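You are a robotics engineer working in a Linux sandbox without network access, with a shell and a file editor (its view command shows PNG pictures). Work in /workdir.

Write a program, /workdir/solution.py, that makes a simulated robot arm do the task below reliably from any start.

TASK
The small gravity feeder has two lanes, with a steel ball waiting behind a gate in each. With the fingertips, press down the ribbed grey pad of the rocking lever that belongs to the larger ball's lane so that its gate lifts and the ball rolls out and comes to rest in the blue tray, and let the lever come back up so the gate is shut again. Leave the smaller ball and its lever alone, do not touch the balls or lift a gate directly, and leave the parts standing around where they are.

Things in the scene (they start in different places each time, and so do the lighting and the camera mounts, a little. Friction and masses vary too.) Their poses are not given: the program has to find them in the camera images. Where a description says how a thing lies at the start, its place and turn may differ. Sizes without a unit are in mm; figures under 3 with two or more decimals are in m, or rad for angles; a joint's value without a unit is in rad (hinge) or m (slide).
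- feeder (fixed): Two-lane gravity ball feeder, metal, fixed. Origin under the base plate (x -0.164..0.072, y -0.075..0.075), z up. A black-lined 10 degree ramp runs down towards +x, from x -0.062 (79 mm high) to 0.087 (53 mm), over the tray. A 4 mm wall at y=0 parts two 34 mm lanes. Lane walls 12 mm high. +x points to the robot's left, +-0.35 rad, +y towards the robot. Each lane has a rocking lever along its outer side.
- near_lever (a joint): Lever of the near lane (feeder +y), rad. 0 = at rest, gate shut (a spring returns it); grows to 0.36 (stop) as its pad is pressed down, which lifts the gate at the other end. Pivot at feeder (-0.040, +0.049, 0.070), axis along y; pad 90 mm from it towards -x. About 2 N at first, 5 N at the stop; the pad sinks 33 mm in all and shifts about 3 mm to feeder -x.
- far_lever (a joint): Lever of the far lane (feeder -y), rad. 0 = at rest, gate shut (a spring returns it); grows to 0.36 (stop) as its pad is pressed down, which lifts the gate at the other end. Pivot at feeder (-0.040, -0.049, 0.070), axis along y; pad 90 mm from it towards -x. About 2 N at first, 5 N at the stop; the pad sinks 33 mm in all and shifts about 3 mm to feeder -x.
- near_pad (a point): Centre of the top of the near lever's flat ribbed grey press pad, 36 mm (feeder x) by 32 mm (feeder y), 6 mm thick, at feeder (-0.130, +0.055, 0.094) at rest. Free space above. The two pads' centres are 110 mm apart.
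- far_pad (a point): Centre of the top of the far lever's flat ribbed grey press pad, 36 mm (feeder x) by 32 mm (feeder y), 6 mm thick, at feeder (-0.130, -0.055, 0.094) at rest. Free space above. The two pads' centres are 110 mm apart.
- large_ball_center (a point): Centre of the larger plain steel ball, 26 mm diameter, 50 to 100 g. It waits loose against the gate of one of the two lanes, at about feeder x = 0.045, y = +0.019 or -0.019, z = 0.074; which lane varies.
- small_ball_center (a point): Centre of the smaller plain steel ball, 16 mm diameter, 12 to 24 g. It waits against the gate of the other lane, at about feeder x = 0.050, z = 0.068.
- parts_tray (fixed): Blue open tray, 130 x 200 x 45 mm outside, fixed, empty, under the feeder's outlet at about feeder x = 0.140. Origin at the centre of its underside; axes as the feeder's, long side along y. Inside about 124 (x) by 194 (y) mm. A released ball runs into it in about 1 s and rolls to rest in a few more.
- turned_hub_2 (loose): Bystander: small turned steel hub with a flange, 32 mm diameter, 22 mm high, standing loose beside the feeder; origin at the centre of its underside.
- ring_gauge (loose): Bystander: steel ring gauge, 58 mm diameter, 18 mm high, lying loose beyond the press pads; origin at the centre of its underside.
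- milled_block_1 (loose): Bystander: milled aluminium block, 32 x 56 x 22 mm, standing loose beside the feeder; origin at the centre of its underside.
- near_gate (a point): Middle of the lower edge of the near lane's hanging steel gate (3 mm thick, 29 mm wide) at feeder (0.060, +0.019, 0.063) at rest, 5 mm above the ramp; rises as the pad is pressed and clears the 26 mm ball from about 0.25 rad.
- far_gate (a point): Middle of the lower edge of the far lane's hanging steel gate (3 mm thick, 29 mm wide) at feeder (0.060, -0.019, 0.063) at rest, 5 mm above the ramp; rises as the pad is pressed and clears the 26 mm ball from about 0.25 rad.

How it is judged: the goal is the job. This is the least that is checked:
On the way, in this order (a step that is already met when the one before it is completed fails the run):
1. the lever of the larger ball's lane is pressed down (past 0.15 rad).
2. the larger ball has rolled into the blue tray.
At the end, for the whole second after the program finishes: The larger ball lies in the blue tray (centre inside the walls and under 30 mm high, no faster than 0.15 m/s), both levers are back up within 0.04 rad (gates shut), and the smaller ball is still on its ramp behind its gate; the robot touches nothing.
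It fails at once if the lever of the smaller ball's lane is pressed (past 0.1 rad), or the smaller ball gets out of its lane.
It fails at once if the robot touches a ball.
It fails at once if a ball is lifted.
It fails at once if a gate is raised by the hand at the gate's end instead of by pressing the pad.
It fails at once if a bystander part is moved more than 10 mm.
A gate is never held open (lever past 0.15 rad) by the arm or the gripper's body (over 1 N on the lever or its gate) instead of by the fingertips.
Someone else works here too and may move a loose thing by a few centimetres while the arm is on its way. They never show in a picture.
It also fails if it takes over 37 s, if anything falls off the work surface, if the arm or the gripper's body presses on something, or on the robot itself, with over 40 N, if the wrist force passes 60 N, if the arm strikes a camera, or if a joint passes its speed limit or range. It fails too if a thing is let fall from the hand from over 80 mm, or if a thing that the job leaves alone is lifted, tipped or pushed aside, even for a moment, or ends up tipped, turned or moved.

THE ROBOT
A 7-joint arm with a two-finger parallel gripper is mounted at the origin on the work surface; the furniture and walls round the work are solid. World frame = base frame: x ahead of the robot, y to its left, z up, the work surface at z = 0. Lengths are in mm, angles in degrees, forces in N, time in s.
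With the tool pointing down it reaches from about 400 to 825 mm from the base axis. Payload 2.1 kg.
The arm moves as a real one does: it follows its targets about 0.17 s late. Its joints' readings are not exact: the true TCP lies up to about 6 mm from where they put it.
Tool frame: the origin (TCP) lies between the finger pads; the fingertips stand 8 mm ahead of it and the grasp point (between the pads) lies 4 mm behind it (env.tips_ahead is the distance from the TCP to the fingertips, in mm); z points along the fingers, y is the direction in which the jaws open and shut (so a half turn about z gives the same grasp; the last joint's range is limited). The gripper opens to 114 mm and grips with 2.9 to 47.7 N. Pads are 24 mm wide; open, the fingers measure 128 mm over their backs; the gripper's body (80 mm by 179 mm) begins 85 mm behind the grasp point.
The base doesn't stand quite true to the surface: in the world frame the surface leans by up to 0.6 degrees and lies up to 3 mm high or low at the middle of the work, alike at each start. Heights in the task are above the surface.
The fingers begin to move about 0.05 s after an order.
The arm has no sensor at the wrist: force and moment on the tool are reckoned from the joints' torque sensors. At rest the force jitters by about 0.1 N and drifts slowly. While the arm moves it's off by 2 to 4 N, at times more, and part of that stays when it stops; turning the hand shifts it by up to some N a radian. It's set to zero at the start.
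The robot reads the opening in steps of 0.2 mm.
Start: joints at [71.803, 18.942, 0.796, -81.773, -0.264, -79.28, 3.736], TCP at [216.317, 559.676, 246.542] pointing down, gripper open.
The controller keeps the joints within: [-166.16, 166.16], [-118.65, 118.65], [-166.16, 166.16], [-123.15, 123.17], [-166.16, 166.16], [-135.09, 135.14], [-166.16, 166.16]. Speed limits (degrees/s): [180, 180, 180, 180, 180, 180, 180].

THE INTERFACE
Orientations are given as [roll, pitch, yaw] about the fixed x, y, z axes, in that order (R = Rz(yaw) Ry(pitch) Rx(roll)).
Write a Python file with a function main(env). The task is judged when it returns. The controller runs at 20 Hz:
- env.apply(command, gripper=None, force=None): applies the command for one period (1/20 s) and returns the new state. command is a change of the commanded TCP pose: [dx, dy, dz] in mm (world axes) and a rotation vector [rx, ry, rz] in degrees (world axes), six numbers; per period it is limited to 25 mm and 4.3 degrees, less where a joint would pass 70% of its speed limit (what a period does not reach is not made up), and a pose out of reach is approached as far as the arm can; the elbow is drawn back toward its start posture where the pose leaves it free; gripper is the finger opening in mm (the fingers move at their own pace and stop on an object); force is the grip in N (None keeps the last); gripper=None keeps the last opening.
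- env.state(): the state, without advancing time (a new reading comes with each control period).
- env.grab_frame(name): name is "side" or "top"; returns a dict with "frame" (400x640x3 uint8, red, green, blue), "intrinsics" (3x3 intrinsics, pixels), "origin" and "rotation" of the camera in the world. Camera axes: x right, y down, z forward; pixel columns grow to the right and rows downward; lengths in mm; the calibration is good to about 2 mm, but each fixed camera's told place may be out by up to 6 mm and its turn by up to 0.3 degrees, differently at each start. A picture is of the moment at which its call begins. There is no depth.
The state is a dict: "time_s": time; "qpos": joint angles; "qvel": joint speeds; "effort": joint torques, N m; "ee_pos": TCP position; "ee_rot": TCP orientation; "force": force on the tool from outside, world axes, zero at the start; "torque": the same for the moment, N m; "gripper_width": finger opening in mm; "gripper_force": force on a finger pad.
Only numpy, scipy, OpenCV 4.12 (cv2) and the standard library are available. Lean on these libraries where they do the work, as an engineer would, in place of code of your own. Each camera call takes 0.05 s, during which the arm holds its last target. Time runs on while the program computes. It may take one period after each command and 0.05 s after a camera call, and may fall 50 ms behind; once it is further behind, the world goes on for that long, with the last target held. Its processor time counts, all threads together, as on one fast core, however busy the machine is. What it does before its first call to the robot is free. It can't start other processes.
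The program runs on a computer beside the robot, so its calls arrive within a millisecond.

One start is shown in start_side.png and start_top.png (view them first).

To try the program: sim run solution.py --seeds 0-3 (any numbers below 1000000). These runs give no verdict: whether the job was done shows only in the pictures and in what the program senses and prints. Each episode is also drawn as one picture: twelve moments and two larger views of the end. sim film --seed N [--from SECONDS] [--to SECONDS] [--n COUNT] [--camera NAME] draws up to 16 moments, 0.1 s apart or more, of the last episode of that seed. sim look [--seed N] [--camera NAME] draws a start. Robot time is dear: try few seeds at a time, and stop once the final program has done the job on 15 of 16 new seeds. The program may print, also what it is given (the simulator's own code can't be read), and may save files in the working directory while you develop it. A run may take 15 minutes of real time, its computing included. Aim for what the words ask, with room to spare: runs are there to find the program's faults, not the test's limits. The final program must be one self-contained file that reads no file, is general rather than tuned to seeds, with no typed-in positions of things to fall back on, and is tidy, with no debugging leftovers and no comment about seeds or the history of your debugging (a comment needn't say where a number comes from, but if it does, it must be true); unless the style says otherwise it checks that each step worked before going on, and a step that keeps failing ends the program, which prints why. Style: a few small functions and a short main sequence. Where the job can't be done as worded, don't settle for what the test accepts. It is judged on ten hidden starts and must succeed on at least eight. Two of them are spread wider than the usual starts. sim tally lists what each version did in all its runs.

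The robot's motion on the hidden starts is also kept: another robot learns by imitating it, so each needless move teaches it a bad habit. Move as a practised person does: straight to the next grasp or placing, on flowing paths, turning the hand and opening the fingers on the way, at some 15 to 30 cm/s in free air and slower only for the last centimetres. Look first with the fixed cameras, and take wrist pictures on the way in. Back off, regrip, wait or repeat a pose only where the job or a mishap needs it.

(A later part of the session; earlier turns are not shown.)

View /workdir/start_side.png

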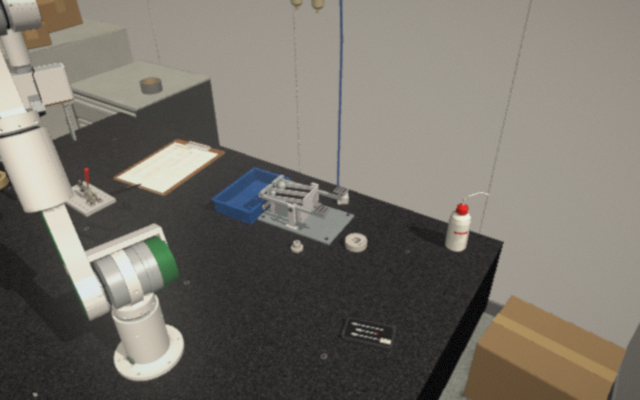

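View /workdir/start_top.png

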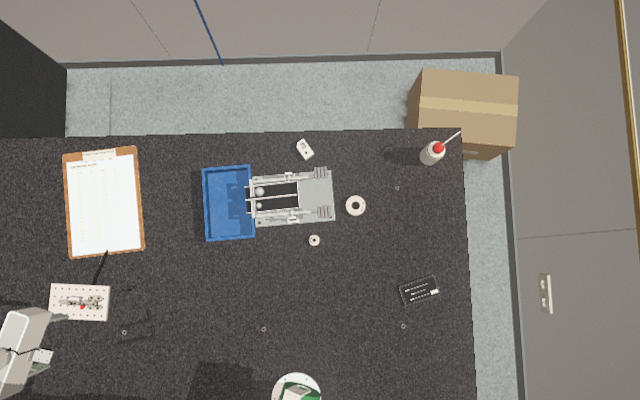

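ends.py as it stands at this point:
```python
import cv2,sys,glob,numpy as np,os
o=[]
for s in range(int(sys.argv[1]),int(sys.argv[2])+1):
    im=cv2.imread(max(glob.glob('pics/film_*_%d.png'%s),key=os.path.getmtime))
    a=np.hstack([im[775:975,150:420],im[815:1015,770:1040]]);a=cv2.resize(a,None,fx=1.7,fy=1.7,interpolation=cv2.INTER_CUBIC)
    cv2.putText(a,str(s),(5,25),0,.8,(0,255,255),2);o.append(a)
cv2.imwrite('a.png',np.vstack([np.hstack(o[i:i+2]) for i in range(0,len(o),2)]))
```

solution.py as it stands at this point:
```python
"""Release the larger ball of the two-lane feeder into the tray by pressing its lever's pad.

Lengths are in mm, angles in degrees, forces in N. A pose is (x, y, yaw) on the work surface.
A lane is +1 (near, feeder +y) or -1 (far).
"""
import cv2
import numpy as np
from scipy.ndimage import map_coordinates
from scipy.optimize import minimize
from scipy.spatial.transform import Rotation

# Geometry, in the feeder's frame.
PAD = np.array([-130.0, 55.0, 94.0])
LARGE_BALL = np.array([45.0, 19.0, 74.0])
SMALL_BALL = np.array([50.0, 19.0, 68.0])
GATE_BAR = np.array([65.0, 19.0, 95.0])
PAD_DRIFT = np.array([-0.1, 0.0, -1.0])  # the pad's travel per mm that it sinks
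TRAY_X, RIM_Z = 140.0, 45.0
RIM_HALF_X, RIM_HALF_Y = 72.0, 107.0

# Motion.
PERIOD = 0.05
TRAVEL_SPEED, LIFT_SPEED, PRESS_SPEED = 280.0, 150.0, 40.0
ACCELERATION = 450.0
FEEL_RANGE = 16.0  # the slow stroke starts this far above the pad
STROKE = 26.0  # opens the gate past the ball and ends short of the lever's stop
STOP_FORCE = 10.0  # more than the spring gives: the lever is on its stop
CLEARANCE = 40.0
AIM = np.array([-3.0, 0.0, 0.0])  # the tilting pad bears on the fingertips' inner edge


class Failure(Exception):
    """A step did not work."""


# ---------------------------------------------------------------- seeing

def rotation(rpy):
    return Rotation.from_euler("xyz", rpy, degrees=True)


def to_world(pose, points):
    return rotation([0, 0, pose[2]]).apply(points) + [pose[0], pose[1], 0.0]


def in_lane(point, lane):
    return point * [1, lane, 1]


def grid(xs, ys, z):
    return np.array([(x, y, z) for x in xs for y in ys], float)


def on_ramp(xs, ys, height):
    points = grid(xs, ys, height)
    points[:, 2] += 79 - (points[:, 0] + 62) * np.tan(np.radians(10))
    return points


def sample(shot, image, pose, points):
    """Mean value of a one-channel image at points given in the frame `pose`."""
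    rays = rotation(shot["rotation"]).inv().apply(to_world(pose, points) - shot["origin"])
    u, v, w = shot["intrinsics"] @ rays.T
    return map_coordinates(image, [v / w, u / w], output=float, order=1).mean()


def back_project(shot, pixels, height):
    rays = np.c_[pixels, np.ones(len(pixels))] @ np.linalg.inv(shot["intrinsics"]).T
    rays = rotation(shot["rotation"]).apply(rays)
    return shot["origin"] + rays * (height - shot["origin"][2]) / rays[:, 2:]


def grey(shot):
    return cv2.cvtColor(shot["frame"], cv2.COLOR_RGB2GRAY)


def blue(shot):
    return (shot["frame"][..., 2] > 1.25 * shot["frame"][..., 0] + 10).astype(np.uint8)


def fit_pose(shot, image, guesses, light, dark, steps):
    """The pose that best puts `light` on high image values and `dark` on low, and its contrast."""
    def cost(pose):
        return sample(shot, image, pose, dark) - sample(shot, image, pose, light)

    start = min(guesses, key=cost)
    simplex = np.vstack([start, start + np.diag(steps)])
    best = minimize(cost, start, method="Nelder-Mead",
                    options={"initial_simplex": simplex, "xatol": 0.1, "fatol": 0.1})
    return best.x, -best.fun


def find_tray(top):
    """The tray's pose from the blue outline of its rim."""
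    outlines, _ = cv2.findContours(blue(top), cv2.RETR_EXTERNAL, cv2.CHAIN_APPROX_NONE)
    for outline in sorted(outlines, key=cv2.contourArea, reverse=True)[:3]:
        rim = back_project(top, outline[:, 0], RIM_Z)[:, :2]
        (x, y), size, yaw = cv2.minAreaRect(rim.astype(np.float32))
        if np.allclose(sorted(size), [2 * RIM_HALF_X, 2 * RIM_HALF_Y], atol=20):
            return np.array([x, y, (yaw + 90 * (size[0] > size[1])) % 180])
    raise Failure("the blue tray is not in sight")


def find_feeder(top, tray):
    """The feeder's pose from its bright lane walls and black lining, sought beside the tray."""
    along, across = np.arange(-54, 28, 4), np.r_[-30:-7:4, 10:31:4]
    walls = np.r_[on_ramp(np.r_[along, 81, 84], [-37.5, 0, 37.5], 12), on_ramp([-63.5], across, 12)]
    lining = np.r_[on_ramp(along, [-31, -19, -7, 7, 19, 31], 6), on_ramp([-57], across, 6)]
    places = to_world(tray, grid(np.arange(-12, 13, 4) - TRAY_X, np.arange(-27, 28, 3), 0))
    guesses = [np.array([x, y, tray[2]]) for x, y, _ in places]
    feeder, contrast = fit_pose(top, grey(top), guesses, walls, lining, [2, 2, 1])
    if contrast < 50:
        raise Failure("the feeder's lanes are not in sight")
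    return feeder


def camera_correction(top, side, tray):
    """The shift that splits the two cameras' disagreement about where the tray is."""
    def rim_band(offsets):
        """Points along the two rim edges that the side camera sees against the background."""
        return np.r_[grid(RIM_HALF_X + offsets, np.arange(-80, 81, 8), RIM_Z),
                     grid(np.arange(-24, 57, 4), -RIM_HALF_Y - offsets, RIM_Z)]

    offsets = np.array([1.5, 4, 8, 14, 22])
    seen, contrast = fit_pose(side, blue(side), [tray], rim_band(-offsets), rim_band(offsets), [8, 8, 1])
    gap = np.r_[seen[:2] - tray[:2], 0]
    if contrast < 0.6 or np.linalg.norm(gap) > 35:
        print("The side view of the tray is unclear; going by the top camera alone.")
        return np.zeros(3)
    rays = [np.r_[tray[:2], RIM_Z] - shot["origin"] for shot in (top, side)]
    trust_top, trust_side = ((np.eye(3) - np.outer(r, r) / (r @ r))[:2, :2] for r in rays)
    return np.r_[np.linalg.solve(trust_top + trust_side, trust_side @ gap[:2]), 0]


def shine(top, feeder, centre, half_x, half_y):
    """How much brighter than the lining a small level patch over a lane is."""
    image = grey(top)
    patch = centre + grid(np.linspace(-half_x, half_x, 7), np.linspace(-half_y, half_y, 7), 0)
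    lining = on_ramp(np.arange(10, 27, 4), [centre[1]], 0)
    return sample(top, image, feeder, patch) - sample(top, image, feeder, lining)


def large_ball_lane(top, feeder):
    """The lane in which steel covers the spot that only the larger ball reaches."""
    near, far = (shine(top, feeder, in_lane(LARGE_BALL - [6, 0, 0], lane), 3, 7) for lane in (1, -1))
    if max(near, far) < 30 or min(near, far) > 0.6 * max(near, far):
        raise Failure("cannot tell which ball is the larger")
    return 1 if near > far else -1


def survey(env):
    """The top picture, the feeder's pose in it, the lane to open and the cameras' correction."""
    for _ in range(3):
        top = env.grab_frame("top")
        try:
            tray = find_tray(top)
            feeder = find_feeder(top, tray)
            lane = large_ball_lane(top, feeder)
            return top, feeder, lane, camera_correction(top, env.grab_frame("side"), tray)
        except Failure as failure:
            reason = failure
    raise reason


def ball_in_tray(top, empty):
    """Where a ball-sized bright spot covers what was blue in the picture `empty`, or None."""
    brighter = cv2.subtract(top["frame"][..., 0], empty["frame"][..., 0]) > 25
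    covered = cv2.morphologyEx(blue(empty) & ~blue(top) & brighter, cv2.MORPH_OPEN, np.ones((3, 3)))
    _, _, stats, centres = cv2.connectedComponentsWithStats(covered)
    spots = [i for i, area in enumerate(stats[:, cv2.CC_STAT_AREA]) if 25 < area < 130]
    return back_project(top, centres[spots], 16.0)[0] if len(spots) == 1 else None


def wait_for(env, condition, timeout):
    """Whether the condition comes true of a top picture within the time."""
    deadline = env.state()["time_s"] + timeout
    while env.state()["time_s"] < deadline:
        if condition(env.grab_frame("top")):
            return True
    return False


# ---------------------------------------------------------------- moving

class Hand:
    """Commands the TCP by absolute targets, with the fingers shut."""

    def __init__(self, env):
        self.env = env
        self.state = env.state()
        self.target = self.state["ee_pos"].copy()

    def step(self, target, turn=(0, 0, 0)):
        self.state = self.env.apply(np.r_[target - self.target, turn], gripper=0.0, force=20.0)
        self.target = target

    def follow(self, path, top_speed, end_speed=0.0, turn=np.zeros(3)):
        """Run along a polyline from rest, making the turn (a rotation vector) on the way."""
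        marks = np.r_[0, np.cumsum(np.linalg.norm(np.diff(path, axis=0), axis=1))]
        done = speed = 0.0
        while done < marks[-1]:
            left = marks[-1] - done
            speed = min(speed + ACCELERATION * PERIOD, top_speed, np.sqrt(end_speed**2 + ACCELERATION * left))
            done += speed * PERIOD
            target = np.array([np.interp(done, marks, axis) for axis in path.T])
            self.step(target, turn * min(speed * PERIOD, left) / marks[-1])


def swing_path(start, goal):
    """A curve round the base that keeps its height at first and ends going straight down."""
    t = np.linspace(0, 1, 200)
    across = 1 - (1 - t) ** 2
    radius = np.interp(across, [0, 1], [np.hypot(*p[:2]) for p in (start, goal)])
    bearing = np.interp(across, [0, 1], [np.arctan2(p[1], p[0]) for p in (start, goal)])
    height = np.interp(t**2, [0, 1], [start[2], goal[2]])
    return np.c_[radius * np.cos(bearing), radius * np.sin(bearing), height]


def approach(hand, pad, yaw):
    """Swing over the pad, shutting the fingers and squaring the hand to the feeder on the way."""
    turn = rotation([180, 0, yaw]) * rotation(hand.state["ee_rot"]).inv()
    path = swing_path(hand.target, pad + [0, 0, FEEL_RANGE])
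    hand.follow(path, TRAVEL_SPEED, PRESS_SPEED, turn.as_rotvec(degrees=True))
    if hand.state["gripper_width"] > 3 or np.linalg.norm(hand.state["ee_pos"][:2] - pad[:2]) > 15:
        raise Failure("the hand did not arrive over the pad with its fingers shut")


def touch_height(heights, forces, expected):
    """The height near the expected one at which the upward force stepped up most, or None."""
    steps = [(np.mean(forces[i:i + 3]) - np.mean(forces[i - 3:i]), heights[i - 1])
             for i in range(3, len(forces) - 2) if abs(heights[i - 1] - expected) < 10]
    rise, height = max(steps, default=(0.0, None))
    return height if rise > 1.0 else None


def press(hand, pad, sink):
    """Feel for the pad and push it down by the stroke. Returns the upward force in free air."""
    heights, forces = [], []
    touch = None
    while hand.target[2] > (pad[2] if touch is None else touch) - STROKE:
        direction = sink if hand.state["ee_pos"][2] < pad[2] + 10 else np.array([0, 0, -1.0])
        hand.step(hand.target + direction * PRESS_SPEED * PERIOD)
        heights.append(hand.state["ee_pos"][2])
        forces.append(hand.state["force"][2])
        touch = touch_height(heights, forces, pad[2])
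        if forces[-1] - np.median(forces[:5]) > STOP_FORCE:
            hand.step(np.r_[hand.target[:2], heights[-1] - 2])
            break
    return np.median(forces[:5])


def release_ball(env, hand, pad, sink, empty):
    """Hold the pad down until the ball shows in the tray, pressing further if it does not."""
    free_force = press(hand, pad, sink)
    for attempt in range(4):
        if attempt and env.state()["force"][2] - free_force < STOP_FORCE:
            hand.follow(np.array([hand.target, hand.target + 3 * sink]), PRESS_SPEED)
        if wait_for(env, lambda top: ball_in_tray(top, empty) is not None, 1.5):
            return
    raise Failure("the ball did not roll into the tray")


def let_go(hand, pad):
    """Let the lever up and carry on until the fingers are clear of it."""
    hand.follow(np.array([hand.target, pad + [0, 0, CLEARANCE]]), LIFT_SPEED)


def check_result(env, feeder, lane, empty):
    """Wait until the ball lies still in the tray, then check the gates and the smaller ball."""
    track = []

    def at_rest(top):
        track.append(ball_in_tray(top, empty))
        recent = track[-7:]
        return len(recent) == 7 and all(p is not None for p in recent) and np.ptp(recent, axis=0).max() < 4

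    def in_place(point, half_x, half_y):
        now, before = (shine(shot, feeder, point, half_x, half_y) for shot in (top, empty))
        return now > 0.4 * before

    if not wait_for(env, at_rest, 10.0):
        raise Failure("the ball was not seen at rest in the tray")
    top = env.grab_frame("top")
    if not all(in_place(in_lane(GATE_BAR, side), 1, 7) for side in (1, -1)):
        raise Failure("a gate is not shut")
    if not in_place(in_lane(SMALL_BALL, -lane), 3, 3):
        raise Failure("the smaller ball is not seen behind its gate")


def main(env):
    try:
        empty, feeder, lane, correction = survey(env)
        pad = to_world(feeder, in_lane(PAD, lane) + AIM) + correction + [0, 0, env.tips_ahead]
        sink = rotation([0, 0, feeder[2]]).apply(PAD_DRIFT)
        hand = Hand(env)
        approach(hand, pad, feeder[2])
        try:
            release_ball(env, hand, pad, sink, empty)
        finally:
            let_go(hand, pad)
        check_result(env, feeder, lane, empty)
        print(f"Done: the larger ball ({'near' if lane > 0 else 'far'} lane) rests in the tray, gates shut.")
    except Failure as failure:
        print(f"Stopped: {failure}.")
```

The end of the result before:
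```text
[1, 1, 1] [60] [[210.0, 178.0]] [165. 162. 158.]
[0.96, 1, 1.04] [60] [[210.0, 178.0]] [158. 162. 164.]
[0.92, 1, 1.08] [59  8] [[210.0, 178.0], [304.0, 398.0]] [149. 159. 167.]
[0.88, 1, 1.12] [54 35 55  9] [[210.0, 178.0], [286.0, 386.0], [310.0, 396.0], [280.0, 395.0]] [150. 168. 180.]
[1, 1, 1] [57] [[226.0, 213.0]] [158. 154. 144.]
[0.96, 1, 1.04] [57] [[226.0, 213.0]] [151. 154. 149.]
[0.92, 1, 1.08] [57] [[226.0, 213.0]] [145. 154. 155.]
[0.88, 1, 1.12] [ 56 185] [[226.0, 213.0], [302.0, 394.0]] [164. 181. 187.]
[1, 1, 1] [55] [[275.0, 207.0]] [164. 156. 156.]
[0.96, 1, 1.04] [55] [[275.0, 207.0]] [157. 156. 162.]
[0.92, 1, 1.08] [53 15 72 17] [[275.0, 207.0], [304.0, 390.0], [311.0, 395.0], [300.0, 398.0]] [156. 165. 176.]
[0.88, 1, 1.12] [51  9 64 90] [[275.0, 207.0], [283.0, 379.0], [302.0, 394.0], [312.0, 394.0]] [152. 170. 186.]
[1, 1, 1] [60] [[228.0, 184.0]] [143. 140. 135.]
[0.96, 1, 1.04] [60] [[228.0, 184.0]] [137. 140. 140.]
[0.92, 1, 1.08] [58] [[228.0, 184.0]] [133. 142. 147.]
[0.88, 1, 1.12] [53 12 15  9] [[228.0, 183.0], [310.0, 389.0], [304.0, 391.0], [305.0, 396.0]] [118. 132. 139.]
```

```bash
cd /workdir; python3 - <<'E'
s=open('solution.py').read()
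def rep(a,b):
    global s
    assert a in s,a
    s=s.replace(a,b)
rep("import cv2\n","from collections import namedtuple\n\nimport cv2\n")
rep('''

class Failure(''','''
# The top picture at the start, the poses found in it, the lane to open and the cameras' correction.
Scene = namedtuple("Scene", "before tray feeder lane correction")


class Failure(''')
rep('''"""The top picture, the feeder's pose in it, the lane to open and the cameras' correction."""''','"""Find the scene with the fixed cameras, looking again if a picture is unclear."""')
rep('return top, feeder, lane, camera_correction(top, env.grab_frame("side"), tray)','return Scene(top, tray, feeder, lane, camera_correction(top, env.grab_frame("side"), tray))')
rep(s[s.index("def ball_in_tray"):s.index("def wait_for")],'''def ball_in_tray(top, scene):
    """Where in the tray a ball-sized bright spot covers what was blue at the start, or None."""
    brighter = cv2.subtract(top["frame"][..., 0], scene.before["frame"][..., 0]) > 25
    covered = cv2.morphologyEx(blue(scene.before) & ~blue(top) & brighter, cv2.MORPH_OPEN, np.ones((3, 3)))
    _, _, stats, centres = cv2.connectedComponentsWithStats(covered)
    for area, centre in zip(stats[1:, cv2.CC_STAT_AREA], centres[1:]):
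        offset = back_project(top, [centre], BALL_IN_TRAY_Z)[0] - [*scene.tray[:2], 0]
        spot = rotation([0, 0, -scene.tray[2]]).apply(offset)[:2]
        if 25 < area < 130 and np.all(np.abs(spot) < [RIM_HALF_X, RIM_HALF_Y]):
            return spot
    return None


''')
rep("TRAY_X, RIM_Z = 140.0, 45.0","TRAY_X, RIM_Z, BALL_IN_TRAY_Z = 140.0, 45.0, 16.0")
rep("pad, sink, empty)","pad, sink, scene)")
rep("ball_in_tray(top, empty)","ball_in_tray(top, scene)")
rep("check_result(env, feeder, lane, empty)","check_result(env, scene)")
rep(s[s.index("    def in_place"):s.index("    if not wait_for(env, at_rest")],'''    def in_place(top, point, half_x, half_y):
        now, before = (shine(shot, scene.feeder, point, half_x, half_y) for shot in (top, scene.before))
        return now > 0.4 * before

''')
rep("in_place(in_lane(GATE_BAR, side), 1, 7) for side in","in_place(top, in_lane(GATE_BAR, lane), 1, 7) for lane in")
rep("in_place(in_lane(SMALL_BALL, -lane)","in_place(top, in_lane(SMALL_BALL, -scene.lane)")
rep(s[s.index("        empty, feeder, lane, correction ="):s.index("        try:\n            release_ball")],'''        scene = survey(env)
        yaw = scene.feeder[2]
        pad = to_world(scene.feeder, in_lane(PAD, scene.lane) + AIM + [0, 0, env.tips_ahead]) + scene.correction
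        sink = rotation([0, 0, yaw]).apply(PAD_DRIFT)
        hand = Hand(env)
        approach(hand, pad, yaw)
''')
rep("""print(f"Done: the larger ball ({'near' if lane > 0 else 'far'} lane) rests in the tray, gates shut.")""",'print("Done: the larger ball rests in the tray and both gates are shut.")')
open('solution.py','w').write(s)
E
python3 - <<'E'
from solution import *
import pickle,glob
tint=lambda c,g:dict(c,frame=np.clip(c['frame']*np.array(g,float),0,255).astype('u1'))
for f in sorted(glob.glob('log/run*')):
    L,F,pad=pickle.load(open(f,'rb'))
    for g in([1,1,1],[.88,1,1.12],[1.1,1,.85],[.6,.6,.6],[1.3,1.3,1.3]):
        e=tint(F[0][2],g);sc=Scene(e,find_tray(e),0,0,0)
        print(''.join('.' if ball_in_tray(tint(x[2],g),sc) is None else 'o' for x in F if x[0]=='top'),end=' ')
    print()
E
sim run solution.py --seeds 400-407; python3 ends.py 400 407; sed -n '/^def approach/,$p' solution.py
```

View /workdir/a.png

```text
.....ooooooooo .....ooooooooo ......oooooooo .....ooooooooo .....ooooooooo 
.......ooooooooo ......oooooooooo .......ooooooooo .......ooooooooo ......oooooooooo 
.......ooooooooo .......ooooooooo .......ooooooooo .......ooooooooo .......ooooooooo 
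.....ooooooooo .....ooooooooo .....ooooooooo .....ooooooooo .....ooooooooo 
seed 400: ran (7.5 s)
  peaks (forces smoothed over 0.04 s; joint_speed as a share of its limit): {'wrist_N': 4.3, 'joint_speed': 0.19}
  printed:
    Done: the larger ball rests in the tray and both gates are shut.
seed 401: ran (7.65 s)
  peaks (forces smoothed over 0.04 s; joint_speed as a share of its limit): {'wrist_N': 4.65, 'joint_speed': 0.23}
  printed:
    Done: the larger ball rests in the tray and both gates are shut.
seed 402: ran (7.4 s)
  peaks (forces smoothed over 0.04 s; joint_speed as a share of its limit): {'wrist_N': 4.94, 'joint_speed': 0.2}
  printed:
    Done: the larger ball rests in the tray and both gates are shut.
seed 403: ran (7.5 s)
  peaks (forces smoothed over 0.04 s; joint_speed as a share of its limit): {'wrist_N': 4.28, 'joint_speed': 0.24}
  printed:
    Done: the larger ball rests in the tray and both gates are shut.
seed 404: ran (8.35 s)
  peaks (forces smoothed over 0.04 s; joint_speed as a share of its limit): {'wrist_N': 5.06, 'joint_speed': 0.2}
  printed:
    Done: the larger ball rests in the tray and both gates are shut.
seed 405: ran (8.05 s)
  peaks (forces smoothed over 0.04 s; joint_speed as a share of its limit): {'wrist_N': 4.85, 'joint_speed': 0.22}
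  printed:
    Done: the larger ball rests in the tray and both gates are shut.
seed 406: ran (7.95 s)
  peaks (forces smoothed over 0.04 s; joint_speed as a share of its limit): {'wrist_N': 5.2, 'joint_speed': 0.2}
  printed:
    Done: the larger ball rests in the tray and both gates are shut.
seed 407: ran (7.55 s)
  peaks (forces smoothed over 0.04 s; joint_speed as a share of its limit): {'wrist_N': 4.59, 'joint_speed': 0.21}
  printed:
    Done: the larger ball rests in the tray and both gates are shut.
seed 400 drawn, picture: /workdir/pics/film_33_400.png
seed 401 drawn, picture: /workdir/pics/film_33_401.png
seed 402 drawn, picture: /workdir/pics/film_33_402.png
seed 403 drawn, picture: /workdir/pics/film_33_403.png
seed 404 drawn, picture: /workdir/pics/film_33_404.png
seed 405 drawn, picture: /workdir/pics/film_33_405.png
seed 406 drawn, picture: /workdir/pics/film_33_406.png
seed 407 drawn, picture: /workdir/pics/film_33_407.png
8 run
def approach(hand, pad, yaw):
    """Swing over the pad, shutting the fingers and squaring the hand to the feeder on the way."""
    turn = rotation([180, 0, yaw]) * rotation(hand.state["ee_rot"]).inv()
    path = swing_path(hand.target, pad + [0, 0, FEEL_RANGE])
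    hand.follow(path, TRAVEL_SPEED, PRESS_SPEED, turn.as_rotvec(degrees=True))
    if hand.state["gripper_width"] > 3 or np.linalg.norm(hand.state["ee_pos"][:2] - pad[:2]) > 15:
        raise Failure("the hand did not arrive over the pad with its fingers shut")


def touch_height(heights, forces, expected):
    """The height near the expected one at which the upward force stepped up most, or None."""
    steps = [(np.mean(forces[i:i + 3]) - np.mean(forces[i - 3:i]), heights[i - 1])
             for i in range(3, len(forces) - 2) if abs(heights[i - 1] - expected) < 10]
    rise, height = max(steps, default=(0.0, None))
    return height if rise > 1.0 else None


def press(hand, pad, sink):
    """Feel for the pad and push it down by the stroke. Returns the upward force in free air."""
    heights, forces = [], []
    touch = None
    while hand.target[2] > (pad[2] if touch is None else touch) - STROKE:
        direction = sink if hand.state["ee_pos"][2] < pad[2] + 10 else np.array([0, 0, -1.0])
        hand.step(hand.target + direction * PRESS_SPEED * PERIOD)
        heights.append(hand.state["ee_pos"][2])
        forces.append(hand.state["force"][2])
        touch = touch_height(heights, forces, pad[2])
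        if forces[-1] - np.median(forces[:5]) > STOP_FORCE:
            hand.step(np.r_[hand.target[:2], heights[-1] - 2])
            break
    return np.median(forces[:5])


def release_ball(env, hand, pad, sink, scene):
    """Hold the pad down until the ball shows in the tray, pressing further if it does not."""
    free_force = press(hand, pad, sink)
    for attempt in range(4):
        if attempt and env.state()["force"][2] - free_force < STOP_FORCE:
            hand.follow(np.array([hand.target, hand.target + 3 * sink]), PRESS_SPEED)
        if wait_for(env, lambda top: ball_in_tray(top, scene) is not None, 1.5):
            return
    raise Failure("the ball did not roll into the tray")


def let_go(hand, pad):
    """Let the lever up and carry on until the fingers are clear of it."""
    hand.follow(np.array([hand.target, pad + [0, 0, CLEARANCE]]), LIFT_SPEED)


def check_result(env, scene):
    """Wait until the ball lies still in the tray, then check the gates and the smaller ball."""
    track = []

    def at_rest(top):
        track.append(ball_in_tray(top, scene))
        recent = track[-7:]
        return len(recent) == 7 and all(p is not None for p in recent) and np.ptp(recent, axis=0).max() < 4

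    def in_place(top, point, half_x, half_y):
        now, before = (shine(shot, scene.feeder, point, half_x, half_y) for shot in (top, scene.before))
        return now > 0.4 * before

    if not wait_for(env, at_rest, 10.0):
        raise Failure("the ball was not seen at rest in the tray")
    top = env.grab_frame("top")
    if not all(in_place(top, in_lane(GATE_BAR, lane), 1, 7) for lane in (1, -1)):
        raise Failure("a gate is not shut")
    if not in_place(top, in_lane(SMALL_BALL, -scene.lane), 3, 3):
        raise Failure("the smaller ball is not seen behind its gate")


def main(env):
    try:
        scene = survey(env)
        yaw = scene.feeder[2]
        pad = to_world(scene.feeder, in_lane(PAD, scene.lane) + AIM + [0, 0, env.tips_ahead]) + scene.correction
        sink = rotation([0, 0, yaw]).apply(PAD_DRIFT)
        hand = Hand(env)
        approach(hand, pad, yaw)
        try:
            release_ball(env, hand, pad, sink, scene)
        finally:
            let_go(hand, pad)
        check_result(env, scene)
        print("Done: the larger ball rests in the tray and both gates are shut.")
    except Failure as failure:
        print(f"Stopped: {failure}.")
```

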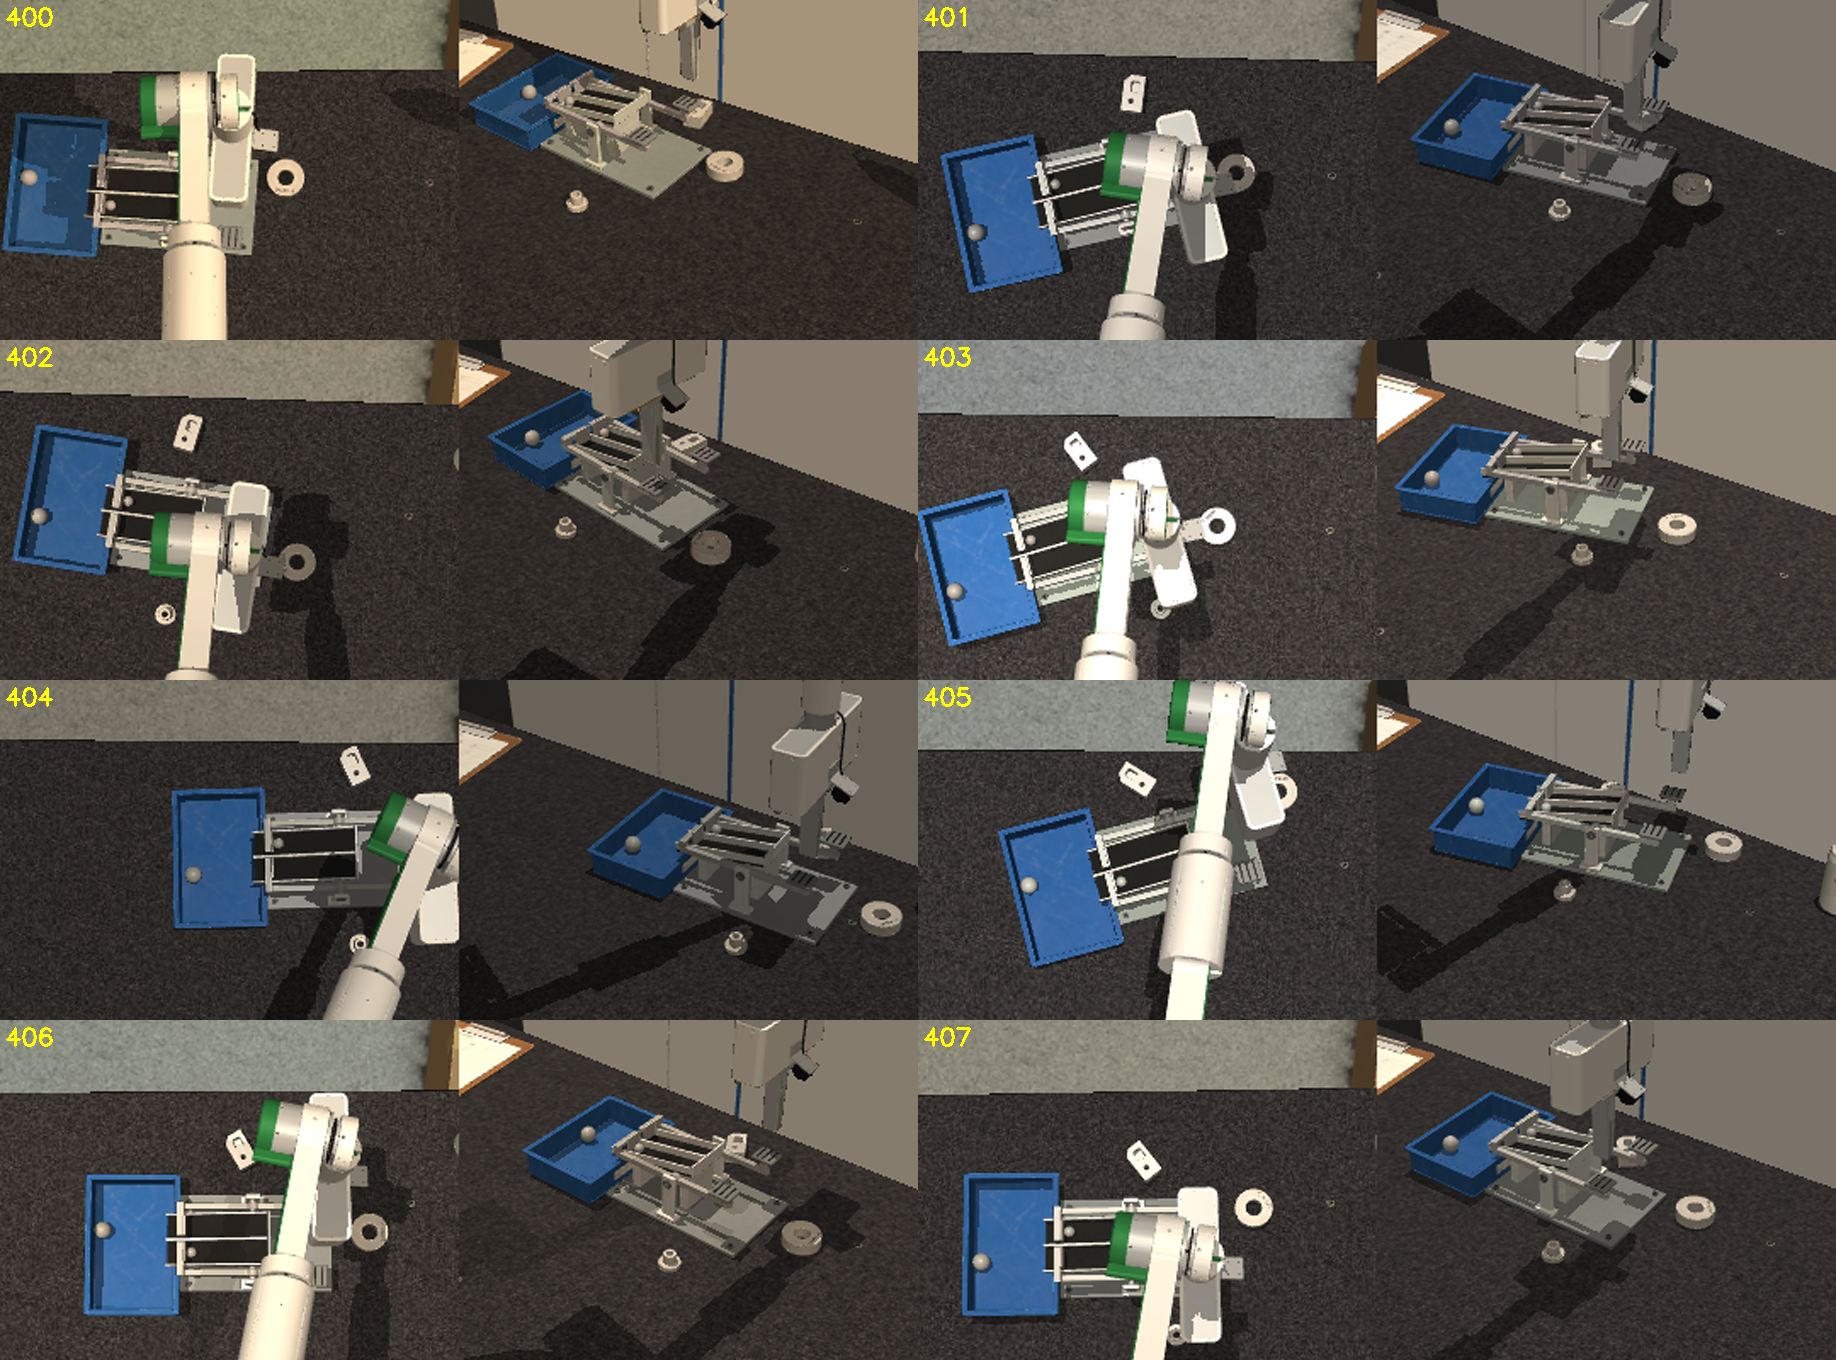

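```bash
cd /workdir; sim run solution.py --seeds 408-415 | grep -v drawn; python3 ends.py 408 415; sim tally
```

View /workdir/a.png

```text
seed 408: ran (8.3 s)
  peaks (forces smoothed over 0.04 s; joint_speed as a share of its limit): {'wrist_N': 4.76, 'joint_speed': 0.17}
  printed:
    Done: the larger ball rests in the tray and both gates are shut.
seed 409: ran (8.1 s)
  peaks (forces smoothed over 0.04 s; joint_speed as a share of its limit): {'wrist_N': 5.64, 'joint_speed': 0.21}
  printed:
    Done: the larger ball rests in the tray and both gates are shut.
seed 410: ran (7.1 s)
  peaks (forces smoothed over 0.04 s; joint_speed as a share of its limit): {'wrist_N': 5.28, 'joint_speed': 0.21}
  printed:
    Stopped: a gate is not shut.
seed 411: ran (7.55 s)
  peaks (forces smoothed over 0.04 s; joint_speed as a share of its limit): {'wrist_N': 4.84, 'joint_speed': 0.23}
  printed:
    Done: the larger ball rests in the tray and both gates are shut.
seed 412: ran (7.3 s)
  peaks (forces smoothed over 0.04 s; joint_speed as a share of its limit): {'wrist_N': 5.04, 'joint_speed': 0.18}
  printed:
    Done: the larger ball rests in the tray and both gates are shut.
seed 413: ran (7.65 s)
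  peaks (forces smoothed over 0.04 s; joint_speed as a share of its limit): {'wrist_N': 4.87, 'joint_speed': 0.17}
  printed:
    Done: the larger ball rests in the tray and both gates are shut.
seed 414: ran (7.8 s)
  peaks (forces smoothed over 0.04 s; joint_speed as a share of its limit): {'wrist_N': 4.93, 'joint_speed': 0.21}
  printed:
    Done: the larger ball rests in the tray and both gates are shut.
seed 415: ran (7.95 s)
  peaks (forces smoothed over 0.04 s; joint_speed as a share of its limit): {'wrist_N': 5.11, 'joint_speed': 0.2}
  printed:
    Done: the larger ball rests in the tray and both gates are shut.
8 run
version 1, cap.py: 4 runs, on seeds 0-3; peak wrist force 0 N, highest fall 0 mm, largest shift of a thing to be left alone 0 mm
version 2, exp.py: 1 runs, on seeds 1; peak wrist force 22 N, highest fall 49 mm, largest shift of a thing to be left alone 0 mm
version 3, dbg.py: 4 runs, on seeds 0-3; peak wrist force 5 N, highest fall 52 mm, largest shift of a thing to be left alone 0 mm
version 4, solution.py: 8 runs, on seeds 100-107; peak wrist force 5 N, highest fall 52 mm, largest shift of a thing to be left alone 0 mm
version 5, solution.py: 8 runs, on seeds 300-307; peak wrist force 6 N, highest fall 49 mm, largest shift of a thing to be left alone 0 mm
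version 6, solution.py as it stands: 16 runs, on seeds 400-415; peak wrist force 6 N, highest fall 52 mm, largest shift of a thing to be left alone 0 mm
```

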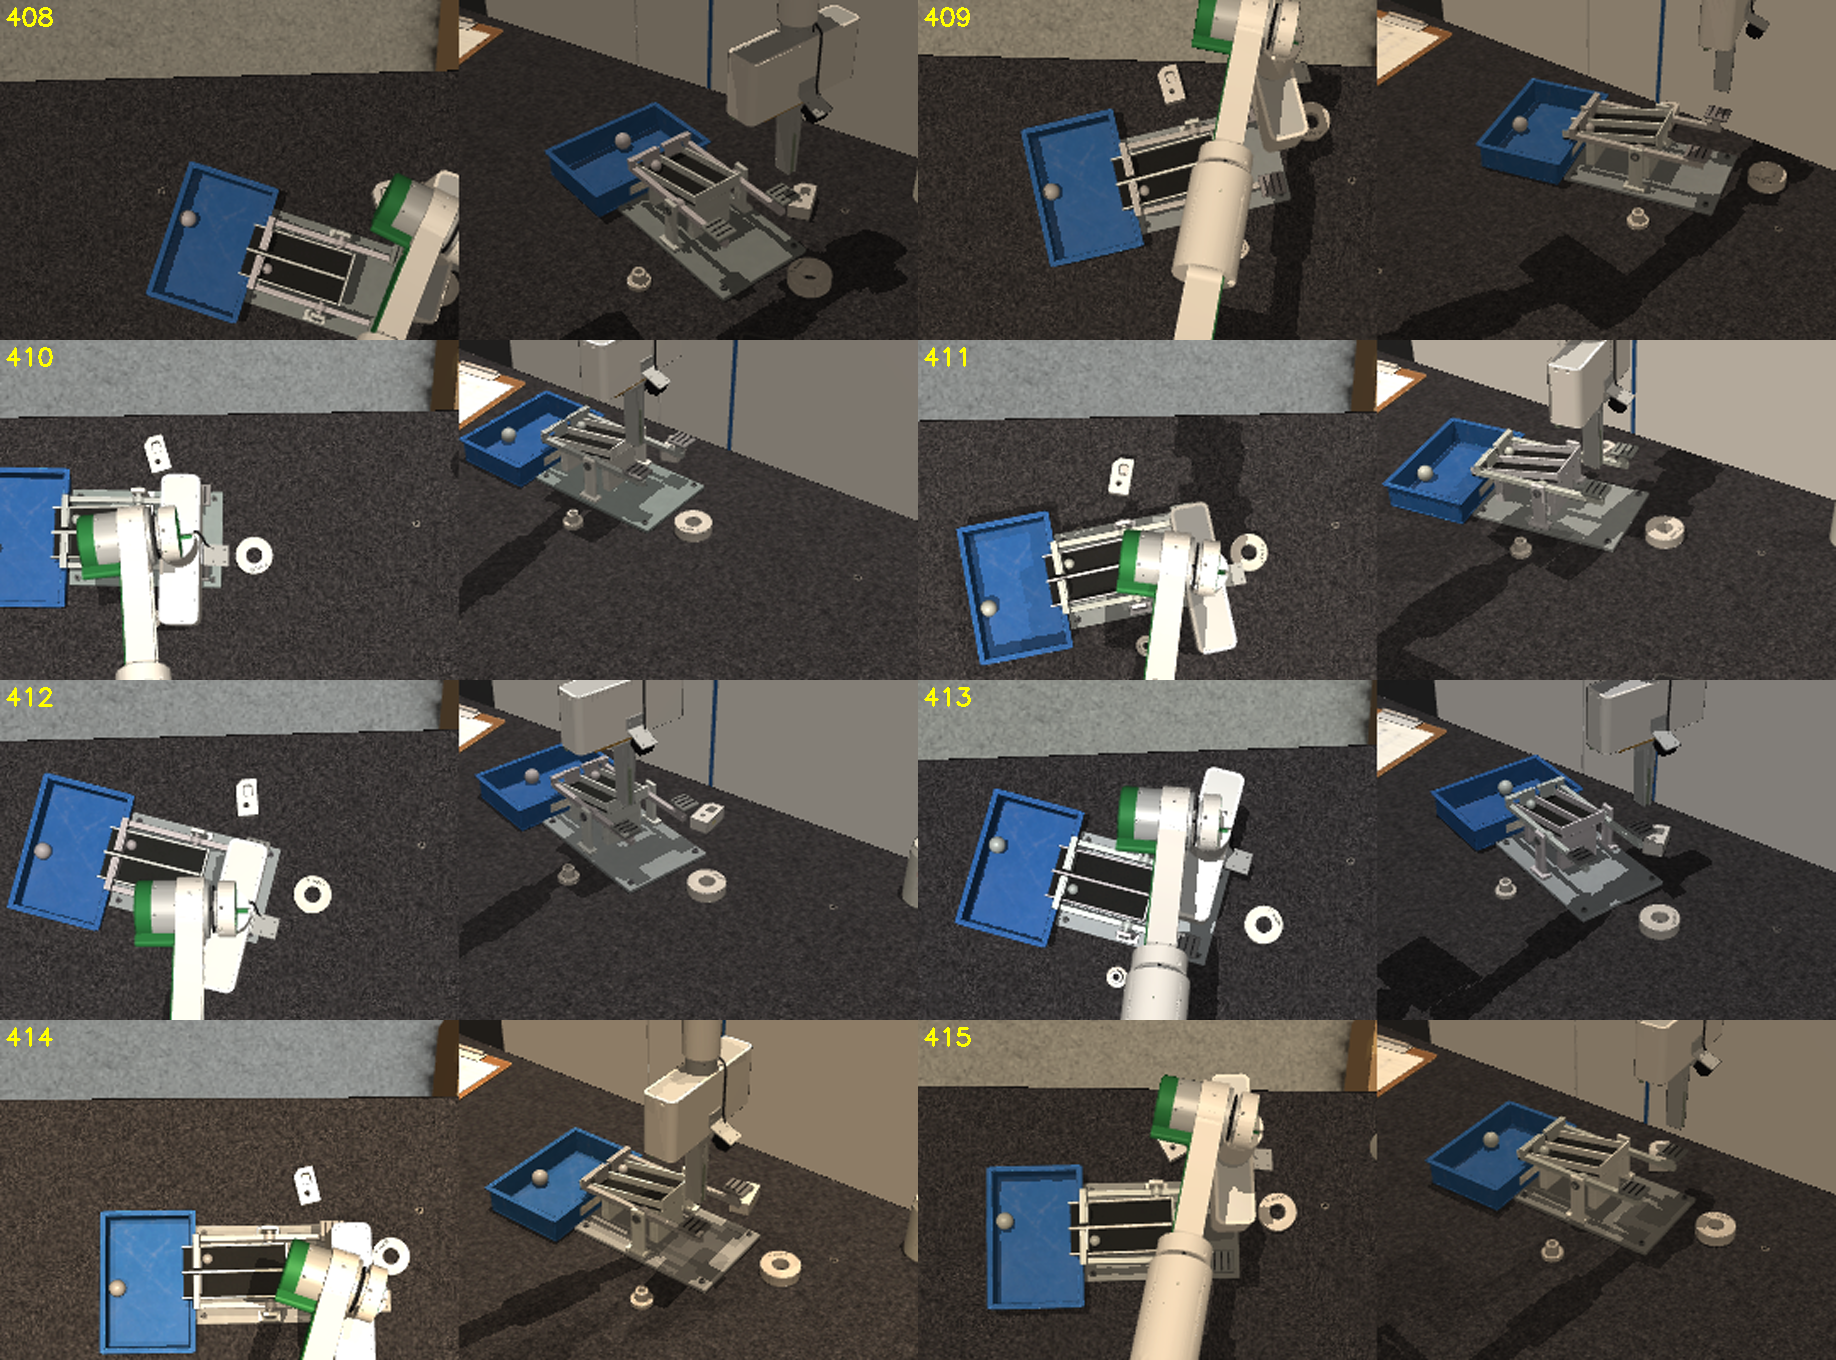

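```bash
cd /workdir; sim film --seed 410 --from 5.0 --to 7.1 --n 4 --camera side; python3 - <<'E'
import cv2,glob,os,numpy as np
f=max(glob.glob('pics/*'),key=os.path.getmtime);a=cv2.imread(f);print(f,a.shape)
e=cv2.imread(glob.glob('pics/film_*_410.png')[0] if 0 else sorted(glob.glob('pics/film_*_410.png'),key=os.path.getmtime)[0])
z=np.hstack([cv2.resize(e[830:950,120:290],None,fx=5,fy=5,interpolation=cv2.INTER_CUBIC),cv2.resize(e[820:940,760:930],None,fx=5,fy=5,interpolation=cv2.INTER_CUBIC)])
cv2.imwrite('a.png',np.vstack([z,cv2.resize(a,(1700,a.shape[0]*1700//a.shape[1]))]))
E
```

View /workdir/a.png

```text
picture: /workdir/pics/part_0_410.png
pics/part_0_410.png (900, 1200, 3)
```

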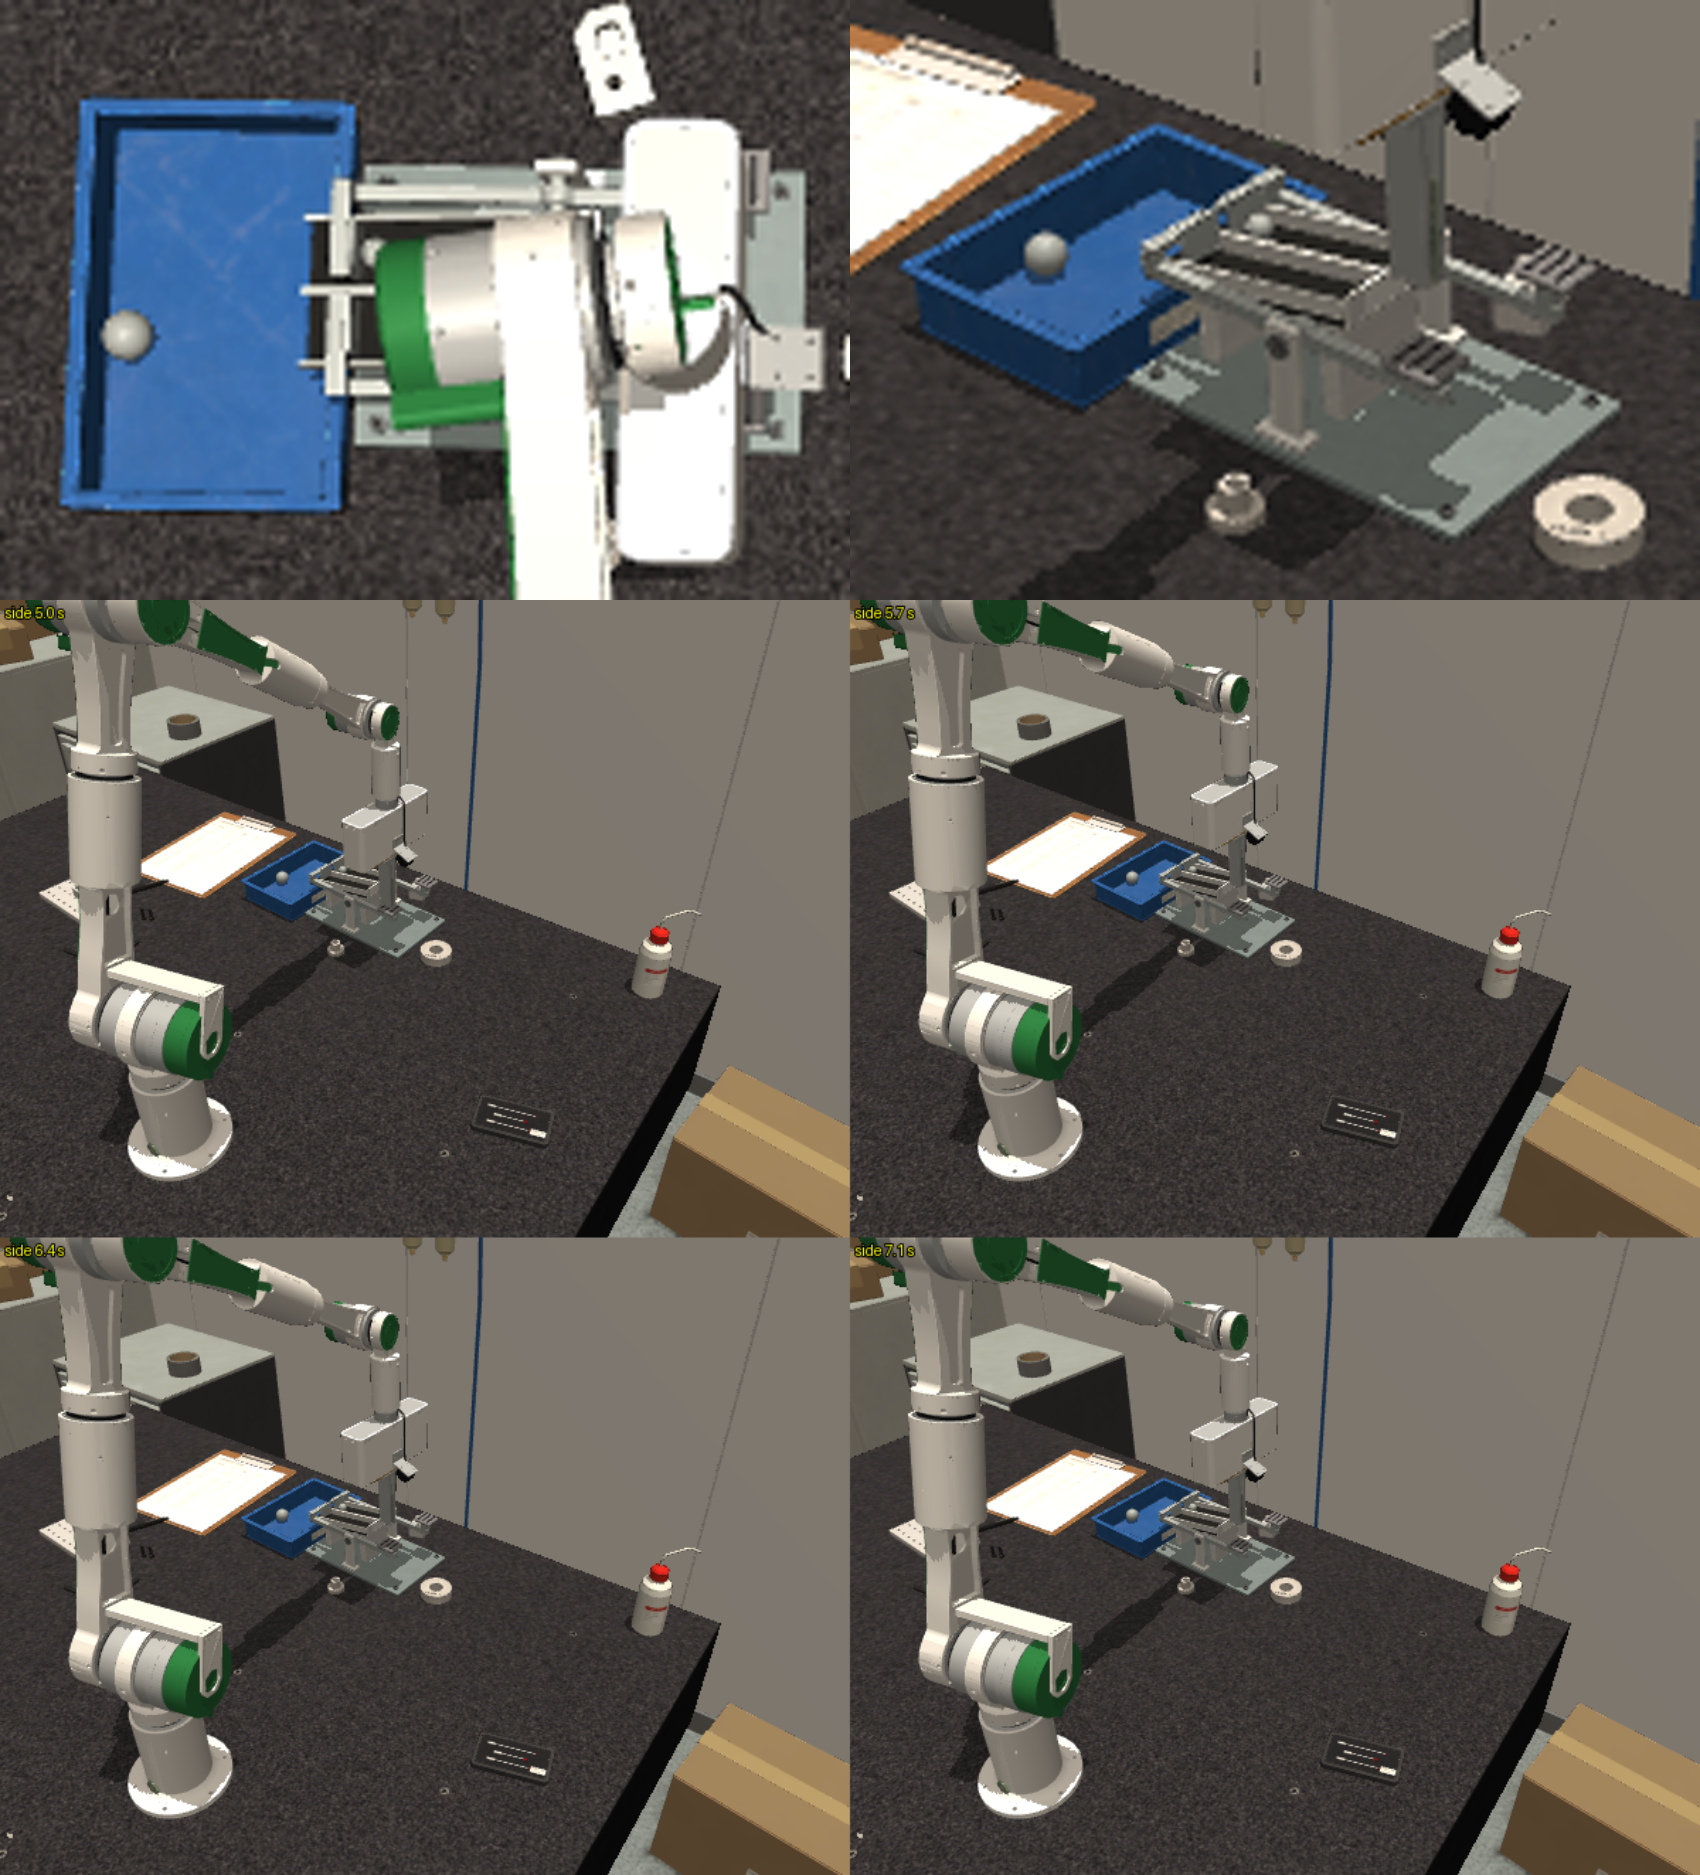

